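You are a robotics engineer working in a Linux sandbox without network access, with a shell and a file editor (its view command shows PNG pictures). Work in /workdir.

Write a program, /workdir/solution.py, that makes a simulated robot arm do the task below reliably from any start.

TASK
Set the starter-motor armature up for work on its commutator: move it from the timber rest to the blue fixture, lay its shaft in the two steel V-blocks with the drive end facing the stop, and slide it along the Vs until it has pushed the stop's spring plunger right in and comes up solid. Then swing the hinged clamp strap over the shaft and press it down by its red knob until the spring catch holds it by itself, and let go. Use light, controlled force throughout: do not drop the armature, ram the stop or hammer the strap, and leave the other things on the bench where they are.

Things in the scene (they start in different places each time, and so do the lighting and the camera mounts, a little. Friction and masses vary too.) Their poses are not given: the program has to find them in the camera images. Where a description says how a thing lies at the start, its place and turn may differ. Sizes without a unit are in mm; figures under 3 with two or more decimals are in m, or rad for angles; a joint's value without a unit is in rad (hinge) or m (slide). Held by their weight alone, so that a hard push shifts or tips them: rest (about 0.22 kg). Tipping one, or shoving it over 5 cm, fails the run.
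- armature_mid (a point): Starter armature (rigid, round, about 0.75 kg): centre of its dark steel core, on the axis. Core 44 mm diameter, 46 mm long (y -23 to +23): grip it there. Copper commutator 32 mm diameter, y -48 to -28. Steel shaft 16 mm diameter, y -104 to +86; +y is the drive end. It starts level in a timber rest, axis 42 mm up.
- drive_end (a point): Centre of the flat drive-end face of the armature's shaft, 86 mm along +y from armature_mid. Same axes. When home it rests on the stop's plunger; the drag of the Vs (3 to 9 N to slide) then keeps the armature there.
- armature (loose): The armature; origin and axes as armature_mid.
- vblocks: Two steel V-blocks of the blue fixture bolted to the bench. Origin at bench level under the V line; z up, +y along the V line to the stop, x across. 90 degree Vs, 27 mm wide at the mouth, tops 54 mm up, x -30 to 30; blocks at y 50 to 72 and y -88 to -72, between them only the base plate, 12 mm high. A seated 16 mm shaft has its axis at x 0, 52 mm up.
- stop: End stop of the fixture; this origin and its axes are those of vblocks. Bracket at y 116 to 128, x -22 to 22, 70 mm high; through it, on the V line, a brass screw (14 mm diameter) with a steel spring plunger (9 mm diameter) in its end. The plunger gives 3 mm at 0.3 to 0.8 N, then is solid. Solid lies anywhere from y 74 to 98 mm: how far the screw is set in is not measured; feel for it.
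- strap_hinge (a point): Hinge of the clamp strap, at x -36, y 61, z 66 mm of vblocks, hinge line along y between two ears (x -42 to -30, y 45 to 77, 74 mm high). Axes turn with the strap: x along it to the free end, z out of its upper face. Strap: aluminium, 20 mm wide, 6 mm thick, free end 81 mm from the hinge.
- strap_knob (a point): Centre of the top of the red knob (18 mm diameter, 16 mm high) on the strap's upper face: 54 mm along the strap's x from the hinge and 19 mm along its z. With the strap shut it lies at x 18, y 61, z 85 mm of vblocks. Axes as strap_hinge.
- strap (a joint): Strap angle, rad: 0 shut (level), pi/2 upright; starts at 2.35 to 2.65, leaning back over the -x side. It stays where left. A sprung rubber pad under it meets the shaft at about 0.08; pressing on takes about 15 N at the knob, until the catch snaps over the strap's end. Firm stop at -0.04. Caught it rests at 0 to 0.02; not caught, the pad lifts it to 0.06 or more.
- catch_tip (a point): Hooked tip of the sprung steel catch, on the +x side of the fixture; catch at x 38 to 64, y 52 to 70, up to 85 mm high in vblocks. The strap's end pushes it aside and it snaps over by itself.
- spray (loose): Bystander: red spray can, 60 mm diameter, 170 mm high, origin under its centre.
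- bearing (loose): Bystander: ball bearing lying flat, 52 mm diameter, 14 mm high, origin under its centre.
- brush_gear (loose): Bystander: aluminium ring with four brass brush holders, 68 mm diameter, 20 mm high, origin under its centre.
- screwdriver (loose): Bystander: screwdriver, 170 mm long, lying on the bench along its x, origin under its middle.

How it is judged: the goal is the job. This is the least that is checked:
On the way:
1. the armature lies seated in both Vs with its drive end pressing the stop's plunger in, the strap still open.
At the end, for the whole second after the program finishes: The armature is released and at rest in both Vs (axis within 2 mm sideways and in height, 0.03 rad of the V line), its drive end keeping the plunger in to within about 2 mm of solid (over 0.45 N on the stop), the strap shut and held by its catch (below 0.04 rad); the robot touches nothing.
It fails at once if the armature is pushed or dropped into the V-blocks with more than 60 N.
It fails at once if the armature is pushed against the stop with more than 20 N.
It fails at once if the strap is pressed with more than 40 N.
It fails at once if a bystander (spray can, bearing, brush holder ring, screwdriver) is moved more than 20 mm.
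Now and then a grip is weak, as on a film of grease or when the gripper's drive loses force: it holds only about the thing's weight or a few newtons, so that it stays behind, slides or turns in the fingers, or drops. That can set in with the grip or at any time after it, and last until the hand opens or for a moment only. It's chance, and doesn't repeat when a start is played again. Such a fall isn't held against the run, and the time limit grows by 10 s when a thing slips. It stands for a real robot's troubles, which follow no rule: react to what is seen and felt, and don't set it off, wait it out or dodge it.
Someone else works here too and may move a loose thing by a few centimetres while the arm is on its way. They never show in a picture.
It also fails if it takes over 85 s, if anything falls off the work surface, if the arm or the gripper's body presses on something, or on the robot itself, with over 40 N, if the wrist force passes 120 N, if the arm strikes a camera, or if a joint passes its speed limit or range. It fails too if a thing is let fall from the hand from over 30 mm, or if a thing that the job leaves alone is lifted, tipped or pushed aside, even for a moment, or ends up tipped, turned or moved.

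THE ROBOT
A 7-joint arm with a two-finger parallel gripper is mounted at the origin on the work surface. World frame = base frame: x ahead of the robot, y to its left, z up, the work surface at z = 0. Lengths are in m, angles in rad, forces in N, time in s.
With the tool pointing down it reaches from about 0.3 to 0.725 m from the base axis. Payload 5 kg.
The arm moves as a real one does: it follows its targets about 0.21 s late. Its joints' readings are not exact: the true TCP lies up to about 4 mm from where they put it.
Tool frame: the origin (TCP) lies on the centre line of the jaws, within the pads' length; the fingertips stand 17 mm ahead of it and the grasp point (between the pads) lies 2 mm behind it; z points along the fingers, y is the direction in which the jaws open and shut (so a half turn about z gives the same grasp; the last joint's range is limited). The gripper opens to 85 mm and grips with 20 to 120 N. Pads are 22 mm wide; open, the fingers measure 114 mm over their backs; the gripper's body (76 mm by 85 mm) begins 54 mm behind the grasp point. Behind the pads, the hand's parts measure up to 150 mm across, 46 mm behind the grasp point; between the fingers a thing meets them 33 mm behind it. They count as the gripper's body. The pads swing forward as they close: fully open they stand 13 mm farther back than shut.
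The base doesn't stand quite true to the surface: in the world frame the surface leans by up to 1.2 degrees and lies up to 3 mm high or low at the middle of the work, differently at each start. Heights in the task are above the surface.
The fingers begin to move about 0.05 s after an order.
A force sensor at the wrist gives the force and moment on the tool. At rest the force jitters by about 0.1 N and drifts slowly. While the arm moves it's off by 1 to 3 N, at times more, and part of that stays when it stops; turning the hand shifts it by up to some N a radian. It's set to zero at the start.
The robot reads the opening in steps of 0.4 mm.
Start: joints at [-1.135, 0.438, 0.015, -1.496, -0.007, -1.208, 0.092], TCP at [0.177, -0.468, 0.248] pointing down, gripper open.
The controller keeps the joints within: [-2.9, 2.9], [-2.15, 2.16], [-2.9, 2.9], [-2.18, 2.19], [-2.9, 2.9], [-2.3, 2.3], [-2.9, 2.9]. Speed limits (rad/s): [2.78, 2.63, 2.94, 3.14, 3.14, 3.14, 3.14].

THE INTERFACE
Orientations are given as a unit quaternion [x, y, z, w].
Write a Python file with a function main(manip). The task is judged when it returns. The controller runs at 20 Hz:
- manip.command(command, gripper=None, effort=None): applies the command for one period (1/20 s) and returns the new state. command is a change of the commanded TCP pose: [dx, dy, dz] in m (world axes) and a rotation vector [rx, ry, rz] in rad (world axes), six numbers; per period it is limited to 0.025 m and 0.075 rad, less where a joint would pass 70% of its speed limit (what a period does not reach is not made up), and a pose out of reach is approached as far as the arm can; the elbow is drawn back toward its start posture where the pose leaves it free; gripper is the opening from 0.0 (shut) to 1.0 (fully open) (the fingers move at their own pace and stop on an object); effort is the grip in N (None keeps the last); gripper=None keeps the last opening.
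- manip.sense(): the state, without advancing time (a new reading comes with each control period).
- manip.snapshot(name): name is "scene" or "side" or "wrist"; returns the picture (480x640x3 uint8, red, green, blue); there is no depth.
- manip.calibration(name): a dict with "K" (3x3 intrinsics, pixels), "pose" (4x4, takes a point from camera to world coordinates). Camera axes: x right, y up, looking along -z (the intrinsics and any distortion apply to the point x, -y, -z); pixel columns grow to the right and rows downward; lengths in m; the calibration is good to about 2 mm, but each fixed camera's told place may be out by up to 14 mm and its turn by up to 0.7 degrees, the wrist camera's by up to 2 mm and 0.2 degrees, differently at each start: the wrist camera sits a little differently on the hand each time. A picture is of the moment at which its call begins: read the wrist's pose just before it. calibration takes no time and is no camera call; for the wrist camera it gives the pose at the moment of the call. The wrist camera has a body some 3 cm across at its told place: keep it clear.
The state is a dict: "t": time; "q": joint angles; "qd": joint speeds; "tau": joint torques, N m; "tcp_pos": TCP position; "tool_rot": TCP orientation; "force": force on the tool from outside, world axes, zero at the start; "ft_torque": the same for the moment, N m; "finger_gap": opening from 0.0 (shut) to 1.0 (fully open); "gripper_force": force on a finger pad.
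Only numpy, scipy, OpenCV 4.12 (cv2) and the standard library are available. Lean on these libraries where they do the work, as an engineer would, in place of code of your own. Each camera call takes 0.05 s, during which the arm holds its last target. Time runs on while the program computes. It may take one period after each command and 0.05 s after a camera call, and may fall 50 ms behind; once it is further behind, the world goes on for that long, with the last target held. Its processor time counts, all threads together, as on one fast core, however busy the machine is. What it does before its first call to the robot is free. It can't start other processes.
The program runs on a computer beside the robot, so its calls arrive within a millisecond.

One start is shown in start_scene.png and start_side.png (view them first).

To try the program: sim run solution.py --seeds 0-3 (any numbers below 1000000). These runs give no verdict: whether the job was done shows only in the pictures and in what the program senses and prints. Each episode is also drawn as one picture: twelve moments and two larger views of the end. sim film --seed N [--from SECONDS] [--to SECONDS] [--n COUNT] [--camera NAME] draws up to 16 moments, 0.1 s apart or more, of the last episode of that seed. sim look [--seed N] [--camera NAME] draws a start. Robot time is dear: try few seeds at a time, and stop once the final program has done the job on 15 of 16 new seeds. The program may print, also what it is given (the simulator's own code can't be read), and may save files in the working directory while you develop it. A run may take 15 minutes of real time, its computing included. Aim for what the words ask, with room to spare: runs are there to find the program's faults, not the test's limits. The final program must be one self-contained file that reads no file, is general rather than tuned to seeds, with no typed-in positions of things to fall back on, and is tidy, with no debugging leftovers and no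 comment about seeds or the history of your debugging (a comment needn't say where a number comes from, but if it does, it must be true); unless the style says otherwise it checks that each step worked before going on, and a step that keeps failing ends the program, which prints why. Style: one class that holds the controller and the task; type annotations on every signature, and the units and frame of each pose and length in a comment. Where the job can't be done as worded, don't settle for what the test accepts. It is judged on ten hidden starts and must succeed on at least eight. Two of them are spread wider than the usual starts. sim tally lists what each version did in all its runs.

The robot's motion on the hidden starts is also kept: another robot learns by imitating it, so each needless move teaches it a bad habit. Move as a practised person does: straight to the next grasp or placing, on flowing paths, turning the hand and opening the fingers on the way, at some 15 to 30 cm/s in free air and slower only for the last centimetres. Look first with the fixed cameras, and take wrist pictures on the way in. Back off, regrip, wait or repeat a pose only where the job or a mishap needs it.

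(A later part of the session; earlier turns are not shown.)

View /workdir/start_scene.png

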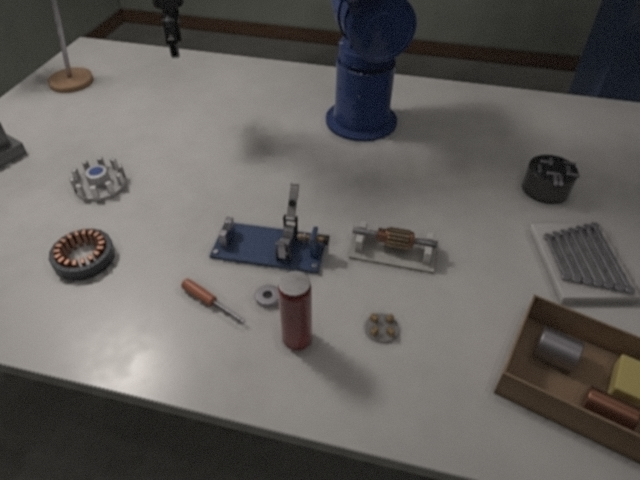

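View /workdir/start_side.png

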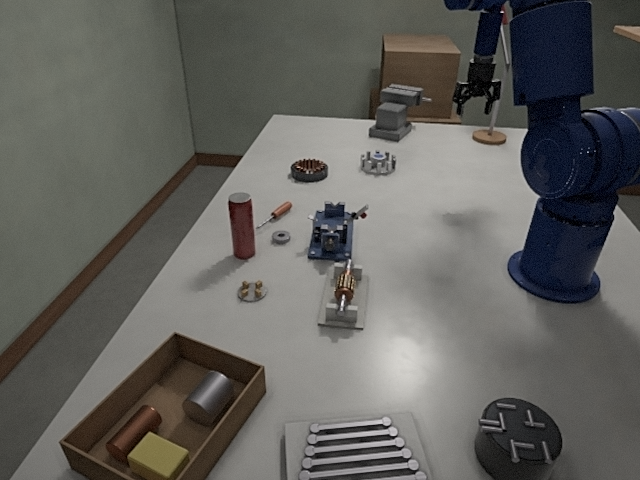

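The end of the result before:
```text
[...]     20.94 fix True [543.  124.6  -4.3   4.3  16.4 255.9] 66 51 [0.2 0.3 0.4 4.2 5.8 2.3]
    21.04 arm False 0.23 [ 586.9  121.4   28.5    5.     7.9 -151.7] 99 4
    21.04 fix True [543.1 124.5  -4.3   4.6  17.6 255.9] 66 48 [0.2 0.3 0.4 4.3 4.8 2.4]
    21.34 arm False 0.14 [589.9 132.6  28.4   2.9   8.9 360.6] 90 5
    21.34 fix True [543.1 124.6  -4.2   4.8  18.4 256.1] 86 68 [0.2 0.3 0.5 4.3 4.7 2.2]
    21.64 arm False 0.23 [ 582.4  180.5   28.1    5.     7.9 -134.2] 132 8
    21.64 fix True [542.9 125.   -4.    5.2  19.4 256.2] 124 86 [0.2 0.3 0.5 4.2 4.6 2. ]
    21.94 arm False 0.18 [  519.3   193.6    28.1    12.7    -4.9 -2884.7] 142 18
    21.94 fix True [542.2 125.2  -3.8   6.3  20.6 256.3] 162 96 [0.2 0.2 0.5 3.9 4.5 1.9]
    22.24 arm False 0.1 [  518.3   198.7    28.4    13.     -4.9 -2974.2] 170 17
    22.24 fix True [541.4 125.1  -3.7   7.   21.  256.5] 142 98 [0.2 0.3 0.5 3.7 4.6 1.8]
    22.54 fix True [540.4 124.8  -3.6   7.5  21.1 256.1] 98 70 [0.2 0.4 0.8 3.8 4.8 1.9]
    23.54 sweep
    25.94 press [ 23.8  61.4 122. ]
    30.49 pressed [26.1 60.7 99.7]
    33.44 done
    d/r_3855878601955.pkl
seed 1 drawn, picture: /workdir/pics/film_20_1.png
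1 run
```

```bash
cd /workdir; cat > show.py <<'E'
import pickle,sys,glob,os,cv2,numpy as np
np.set_printoptions(precision=1,suppress=True,linewidth=200,floatmode='fixed')
def load(f=None): return pickle.load(open(f or max(glob.glob('d/r_*'),key=os.path.getmtime),'rb'))
def table(d,t0,t1,k=1):
    F=d['F'];c=d['log'][0][0]['tcp_pos'].copy()
    for i,(s,cm,g) in enumerate(d['log']):
        c+=cm[:3]
        if t0<=s['t']<=t1 and i%k==0: print(f"{s['t']:.2f}",(s['tcp_pos']-F[:3,3])@F[:3,:3]*1e3,(c-s['tcp_pos'])@F[:3,:3]*1e3,'F',s['force']@F[:3,:3],'M',s['ft_torque']@F[:3,:3]*100,f"{s['finger_gap']*85:.1f} {s['gripper_force']:.0f}")
def pics(d,t0=0,t1=99,n=12,out='m.png'):
    S=[s for s in d['shots'] if t0<=s[3]['t']<=t1];S=[S[i] for i in np.unique(np.linspace(0,len(S)-1,n).astype(int))]
    im=[cv2.putText(s[1][...,::-1].copy(),f"{s[3]['t']:.2f}",(5,25),0,.8,(0,255,255),2) for s in S];im+=[im[0]*0]*(-len(im)%3)
    cv2.imwrite(out,np.vstack([np.hstack(im[i:i+3]) for i in range(0,len(im),3)]))
E
python3 -c "
from show import *
d=load();table(d,3.5,7.2,1);table(d,7.2,12,4);pics(d,3.5,12,9)"
```

View /workdir/m.png

```text
3.54 [  -1.0 -252.6   79.3] [ -4.6  -4.6 -31.3] F [-1.1  0.1 -1.1] M [0.4 1.3 0.7] 69.8 0
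3.64 [  -1.7 -253.4   65.0] [ -3.8  -3.8 -22.7] F [ 0.7 -0.2 -1.5] M [0.8 3.1 0.5] 69.8 0
3.69 [  -2.3 -254.3   59.4] [ -3.2  -2.9 -19.1] F [-0.5  0.0 -0.8] M [2.0 0.4 1.1] 69.8 0
3.74 [  -2.9 -255.2   54.6] [ -2.6  -2.0 -15.5] F [ 0.7 -0.0 -0.2] M [ 0.1  1.3 -0.2] 69.8 0
3.79 [  -3.5 -255.9   50.4] [ -2.0  -1.2 -11.9] F [ 0.6  0.0 -0.2] M [-0.8 -0.8 -0.9] 69.8 0
3.84 [  -4.2 -256.5   46.9] [-1.3 -0.7 -8.5] F [ 0.0  0.3 -0.5] M [-0.6 -0.2 -0.2] 69.8 0
3.89 [  -4.7 -256.9   44.2] [-0.8 -0.3 -5.8] F [-0.3 -0.1 -0.3] M [-1.1  0.8 -0.1] 69.8 0
3.94 [  -5.0 -257.2   42.4] [-0.5  0.0 -4.0] F [-0.3 -0.0 -1.0] M [ 0.9 -0.5 -0.0] 69.8 0
3.99 [  -5.1 -257.4   41.3] [-0.4  0.3 -2.9] F [-0.3  0.2 -0.1] M [-0.3  2.1 -0.2] 69.8 0
4.04 [  -5.2 -257.7   40.8] [-0.3  0.5 -2.3] F [ 0.0  0.3 -0.0] M [ 0.2 -1.4 -0.7] 69.8 0
4.09 [  -5.2 -257.9   40.4] [-0.3  0.7 -2.0] F [ 0.1  0.2 -0.2] M [ 0.3 -1.2  0.8] 64.4 0
4.14 [  -5.3 -258.1   40.3] [-0.2  0.9 -1.8] F [0.2 0.2 0.1] M [-0.5 -1.2 -0.8] 57.0 0
4.19 [  -5.5 -258.3   40.1] [-0.0  1.1 -1.7] F [-0.0  0.1  0.0] M [-1.4  0.3 -2.5] 49.6 0
4.24 [  -5.8 -258.7   40.0] [ 0.3  1.5 -1.6] F [-5.2  6.4 23.1] M [101.4  78.8  -4.9] 42.5 58
4.34 [  -5.8 -258.6   40.1] [0.3 1.5 0.2] F [ 0.2  1.2 16.7] M [ 17.8 -18.1  -9.8] 42.5 58
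4.44 [  -5.9 -258.5   40.0] [0.2 1.5 8.1] F [ 5.4 -1.2  5.4] M [ -25.7 -104.6   -2.9] 42.5 62
4.49 [  -6.0 -258.4   40.0] [ 0.1  1.5 14.3] F [ 5.3 -4.7  0.9] M [-84.2 -95.3  -5.5] 42.5 62
4.54 [  -6.0 -258.4   40.0] [ 0.0  1.5 22.0] F [ 4.9 -5.3  0.9] M [-93.6 -85.3  -5.6] 42.5 61
4.59 [  -6.8 -257.7   40.5] [ 0.6  0.9 30.7] F [ 4.2 -1.7 -6.1] M [-20.1 -62.8   1.9] 42.1 61
4.64 [  -9.3 -256.3   42.9] [ 2.9 -0.3 39.1] F [ 2.7 -0.7 -8.1] M [ -4.5 -32.8   2.2] 42.1 62
4.74 [ -11.1 -255.5   56.4] [ 4.3 -0.2 48.5] F [-0.5  0.2 -8.9] M [ 3.6 23.0 -7.7] 41.7 62
4.79 [ -10.5 -256.6   66.8] [ 3.5  1.9 51.8] F [-13.6   1.6  28.0] M [ 18.0 245.9  -4.9] 37.8 58
4.84 [  -9.8 -257.6   79.0] [ 2.6  4.3 49.6] F [-0.2  0.9 -2.1] M [ 3.6  6.2 -0.5] 30.4 0
4.89 [  -8.1 -258.1   91.7] [ 0.8  7.0 44.7] F [ 0.7 -0.2 -1.2] M [ 1.3 -1.3 -1.0] 22.2 0
4.94 [  -7.7 -257.8  104.0] [ 0.5  9.6 38.3] F [-0.3 -0.3  0.4] M [-1.2  0.3  0.4] 14.4 0
5.04 [  -7.0 -255.4  124.5] [ 0.0 15.8 25.7] F [-0.4  0.0  0.9] M [-0.7 -1.7  0.9] 0.4 0
5.09 [  -6.9 -253.0  131.9] [ 0.2 19.7 20.9] F [-0.3 -0.2  0.8] M [-3.4 -0.0 -1.8] 0.0 0
5.14 [  -7.0 -249.2  137.7] [ 0.6 24.0 16.9] F [-0.2 -1.0  0.6] M [-3.3  4.5 -0.8] 0.0 0
5.19 [  -5.9 -244.0  142.8] [ 0.1 29.4 12.7] F [-0.3 -0.7  0.9] M [-2.4  2.2  0.7] 0.0 0
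5.24 [  -3.6 -237.9  147.7] [-1.5 35.3  8.2] F [ 0.9  0.1 -0.2] M [-4.8 -0.6  0.1] 0.0 0
5.34 [  -2.1 -222.1  153.5] [-1.2 42.3  2.5] F [-0.3 -0.6  0.3] M [-0.5 -2.6  0.7] 0.0 0
5.39 [  -3.2 -213.1  154.7] [ 1.2 47.7  1.4] F [-0.9 -0.7 -0.9] M [-1.6 -1.0 -0.3] 0.0 0
5.44 [  -4.3 -202.7  155.3] [ 3.4 49.7  0.7] F [ 0.3 -0.7 -0.5] M [-3.5 -0.3 -0.1] 0.0 0
5.49 [  -5.2 -190.6  155.8] [ 5.2 50.2  0.2] F [-0.2 -0.4  0.2] M [-0.5  3.6  0.2] 0.0 0
5.54 [  -4.6 -177.9  156.2] [ 5.5 49.9 -0.2] F [ 0.7 -0.6  0.8] M [ 1.0  0.0 -1.1] 0.0 0
5.64 [  -2.1 -152.4  156.8] [ 4.6 47.3 -0.9] F [ 1.1  0.5 -0.3] M [4.4 0.3 1.8] 0.0 0
5.69 [  -1.1 -141.0  157.0] [ 4.7 50.1 -1.1] F [-0.3 -0.3 -0.6] M [-0.3  1.1  0.5] 0.0 0
5.74 [  -0.2 -129.3  157.1] [ 4.6 50.7 -1.4] F [-0.1  0.5 -0.3] M [-1.0  1.5 -0.8] 0.0 0
5.79 [   0.6 -117.0  157.0] [ 4.5 50.1 -1.9] F [ 0.1  0.1 -0.6] M [-1.4  1.8  0.2] 0.0 0
5.84 [   1.4 -104.1  156.8] [ 4.4 47.2 -3.0] F [0.3 0.0 0.1] M [1.4 1.7 1.5] 0.0 0
5.94 [  3.1 -79.3 156.3] [ 3.9 36.7 -7.1] F [-0.3  0.8 -0.4] M [ 7.3  0.2 -1.1] 0.0 0
5.99 [  3.9 -69.1 155.7] [  3.6  31.3 -10.1] F [-1.2 -0.3  0.3] M [ 4.4 -0.6 -0.5] 0.0 0
6.04 [  4.9 -59.9 154.7] [  3.0  25.9 -13.7] F [-0.2 -0.3  0.6] M [ 2.7  0.2 -0.5] 0.0 0
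6.09 [  5.9 -51.7 153.5] [  2.4  20.4 -18.8] F [0.2 0.7 0.2] M [ 4.1 -1.9 -0.2] 0.0 0
6.14 [  7.1 -44.7 152.3] [  1.5  15.3 -25.6] F [0.3 0.9 0.9] M [ 4.4  0.6 -0.1] 0.0 0
6.24 [  9.6 -34.9 145.6] [ -1.9   8.1 -40.4] F [-0.0  1.3  1.4] M [ 5.6  0.3 -0.0] 0.0 0
6.29 [ 10.1 -32.2 139.3] [ -3.3   6.4 -43.8] F [ 0.5 -0.1  1.1] M [ 4.8 -0.7 -0.4] 0.0 0
6.34 [ 10.3 -30.2 130.5] [ -3.9   5.1 -43.1] F [-0.5  0.4  0.0] M [ 3.0 -1.4  1.4] 0.0 0
6.39 [  9.4 -28.7 120.3] [ -3.4   3.9 -39.6] F [ 0.1  0.9 -0.0] M [ 1.8 -1.0  0.3] 0.0 0
6.44 [  7.9 -27.4 110.0] [ -2.2   3.0 -34.6] F [ 0.6  0.2 -0.2] M [2.5 0.8 0.3] 0.0 0
6.54 [  5.5 -25.6  92.5] [  0.0   1.2 -25.2] F [-0.3  0.6 -0.6] M [ 1.7  2.0 -0.7] 0.0 0
6.59 [  5.2 -25.0  86.2] [  0.1   0.7 -21.9] F [-0.5  0.2 -0.4] M [0.2 1.9 1.2] 0.0 0
6.64 [  5.6 -24.6  80.8] [ -0.4   0.3 -18.9] F [-0.3 -0.2 -0.1] M [ 1.9 -0.9  0.4] 0.0 0
6.69 [  5.7 -24.3  75.9] [ -0.7   0.1 -15.9] F [-0.7 -0.5  0.6] M [ 3.8  0.3 -0.6] 0.0 0
6.74 [  5.6 -24.3  71.7] [ -0.6   0.1 -12.9] F [-0.2 -0.6  0.3] M [ 0.6  0.2 -0.8] 0.0 0
6.84 [  5.1 -24.3  65.0] [-0.2  0.1 -6.6] F [ 0.0  0.4 -1.0] M [ 1.7 -1.7  1.8] 0.0 0
6.89 [  4.9 -24.3  62.8] [-0.3 -0.0 -4.8] F [-0.0 -0.3 -0.3] M [1.8 0.1 0.3] 0.0 0
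6.94 [  4.8 -24.4  61.4] [-0.2  0.0 -3.4] F [-0.1  0.3 -0.1] M [ 2.2 -1.1 -0.6] 0.0 0
6.99 [  4.8 -24.5  60.6] [-0.2  0.1 -2.6] F [ 0.1  0.0 -0.0] M [ 1.1 -0.9  0.8] 0.0 0
7.04 [  4.8 -24.5  60.1] [-0.2  0.1 -2.1] F [0.2 0.1 0.1] M [ 1.2 -0.7  1.0] 0.0 0
7.09 [  4.8 -24.6  59.8] [-0.2  0.2 -2.1] F [0.1 0.0 0.1] M [1.8 0.6 0.6] 0.0 0
7.14 [  4.8 -24.7  59.6] [-0.2  0.4 -2.1] F [0.0 0.1 0.2] M [ 1.4 -1.5 -0.2] 0.0 0
7.19 [  4.8 -25.0  59.4] [-0.2  0.6 -2.2] F [-0.1  0.2  0.1] M [-1.8  1.0 -0.1] 0.0 0
7.34 [  4.6 -25.3  58.3] [-0.0  0.9 -2.1] F [-0.3  0.1  0.2] M [ 1.3 -0.7 -0.5] 0.0 0
7.54 [  4.6 -25.2  56.8] [ 0.1  0.8 -1.8] F [-0.3  0.1  0.2] M [ 2.4 -1.3 -1.3] 0.0 0
7.74 [  4.5 -25.1  55.5] [ 0.2  0.6 -1.7] F [-0.1 -0.1  0.4] M [1.1 2.2 0.4] 0.0 0
7.94 [  4.4 -24.9  54.3] [ 0.2  0.5 -1.6] F [ 0.1 -0.1  0.4] M [0.2 0.5 0.4] 0.0 0
8.14 [  4.5 -24.8  53.1] [ 0.2  0.4 -1.6] F [ 0.1 -0.0  0.3] M [2.4 0.8 0.5] 0.0 0
8.34 [  4.5 -24.8  51.9] [ 0.2  0.3 -1.6] F [ 0.0 -0.2  0.2] M [ 1.9  0.2 -0.4] 0.0 0
8.54 [  4.6 -24.8  50.7] [ 0.1  0.3 -1.6] F [-0.1  0.2  0.0] M [ 1.6  0.5 -0.7] 0.0 0
8.74 [  4.6 -24.8  49.5] [ 0.1  0.3 -1.7] F [-0.1 -0.1  0.1] M [ 1.9  0.2 -0.3] 0.0 0
8.94 [  4.7 -24.8  48.3] [-0.0  0.3 -1.7] F [-0.3  0.1  0.1] M [ 2.3  0.4 -0.6] 0.0 0
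9.14 [  4.8 -24.8  47.2] [-0.1  0.3 -1.7] F [-0.0  0.1  0.2] M [ 0.1 -0.2 -0.9] 0.0 0
9.34 [  4.9 -24.8  46.0] [-0.2  0.3 -1.8] F [-0.2  0.0  0.1] M [-0.1 -0.1 -0.6] 0.0 0
9.54 [  5.0 -24.8  44.9] [-0.3  0.3 -1.8] F [0.0 0.1 0.2] M [ 1.7  0.8 -0.3] 0.0 0
9.74 [  5.1 -24.8  43.7] [-0.4  0.3 -1.9] F [ 0.1 -0.0  0.4] M [-0.0 -0.6 -0.9] 0.0 0
9.94 [  5.3 -24.8  42.6] [-0.5  0.3 -1.9] F [-0.1  0.1  0.1] M [ 2.1 -0.4 -0.9] 0.0 0
10.14 [  5.4 -24.8  41.4] [-0.6  0.3 -2.0] F [ 0.0 -0.2  0.3] M [2.1 1.2 0.2] 0.0 0
10.34 [  4.6 -24.8  39.8] [ 0.3  0.3 -1.6] F [ 0.1 -0.1  0.2] M [ 1.3 -0.5  0.6] 0.0 0
10.54 [  4.7 -24.8  38.7] [ 0.1  0.3 -1.6] F [-0.0 -0.0  0.1] M [ 1.4 -0.1  0.8] 0.0 0
10.74 [  4.8 -24.8  37.5] [ 0.0  0.3 -1.7] F [0.1 0.0 0.1] M [ 2.3 -0.1 -0.2] 0.0 0
10.94 [  5.0 -24.8  36.4] [-0.1  0.3 -1.7] F [0.1 0.2 0.4] M [ 2.0 -2.7  0.7] 0.0 0
11.14 [  5.1 -24.8  35.2] [-0.2  0.3 -1.8] F [0.2 0.1 0.0] M [-0.9  1.0 -0.9] 0.0 0
11.34 [  5.0 -24.9  34.0] [-0.1  0.3 -1.2] F [0.1 0.3 0.1] M [ 2.1 -0.3  0.9] 0.0 0
11.54 [  4.4 -24.9  33.2] [ 0.5  0.3 -0.4] F [-0.0 -0.0  0.1] M [ 1.7  1.3 -0.1] 0.0 0
11.74 [  4.4 -24.9  33.2] [ 0.5  0.3 -0.4] F [ 0.1 -0.1  0.1] M [0.8 0.7 0.2] 0.0 0
11.99 [  4.4 -24.9  33.3] [ 0.5  0.7 -0.6] F [ 0.1 -0.2  0.2] M [2.7 0.2 0.8] 0.0 0
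```

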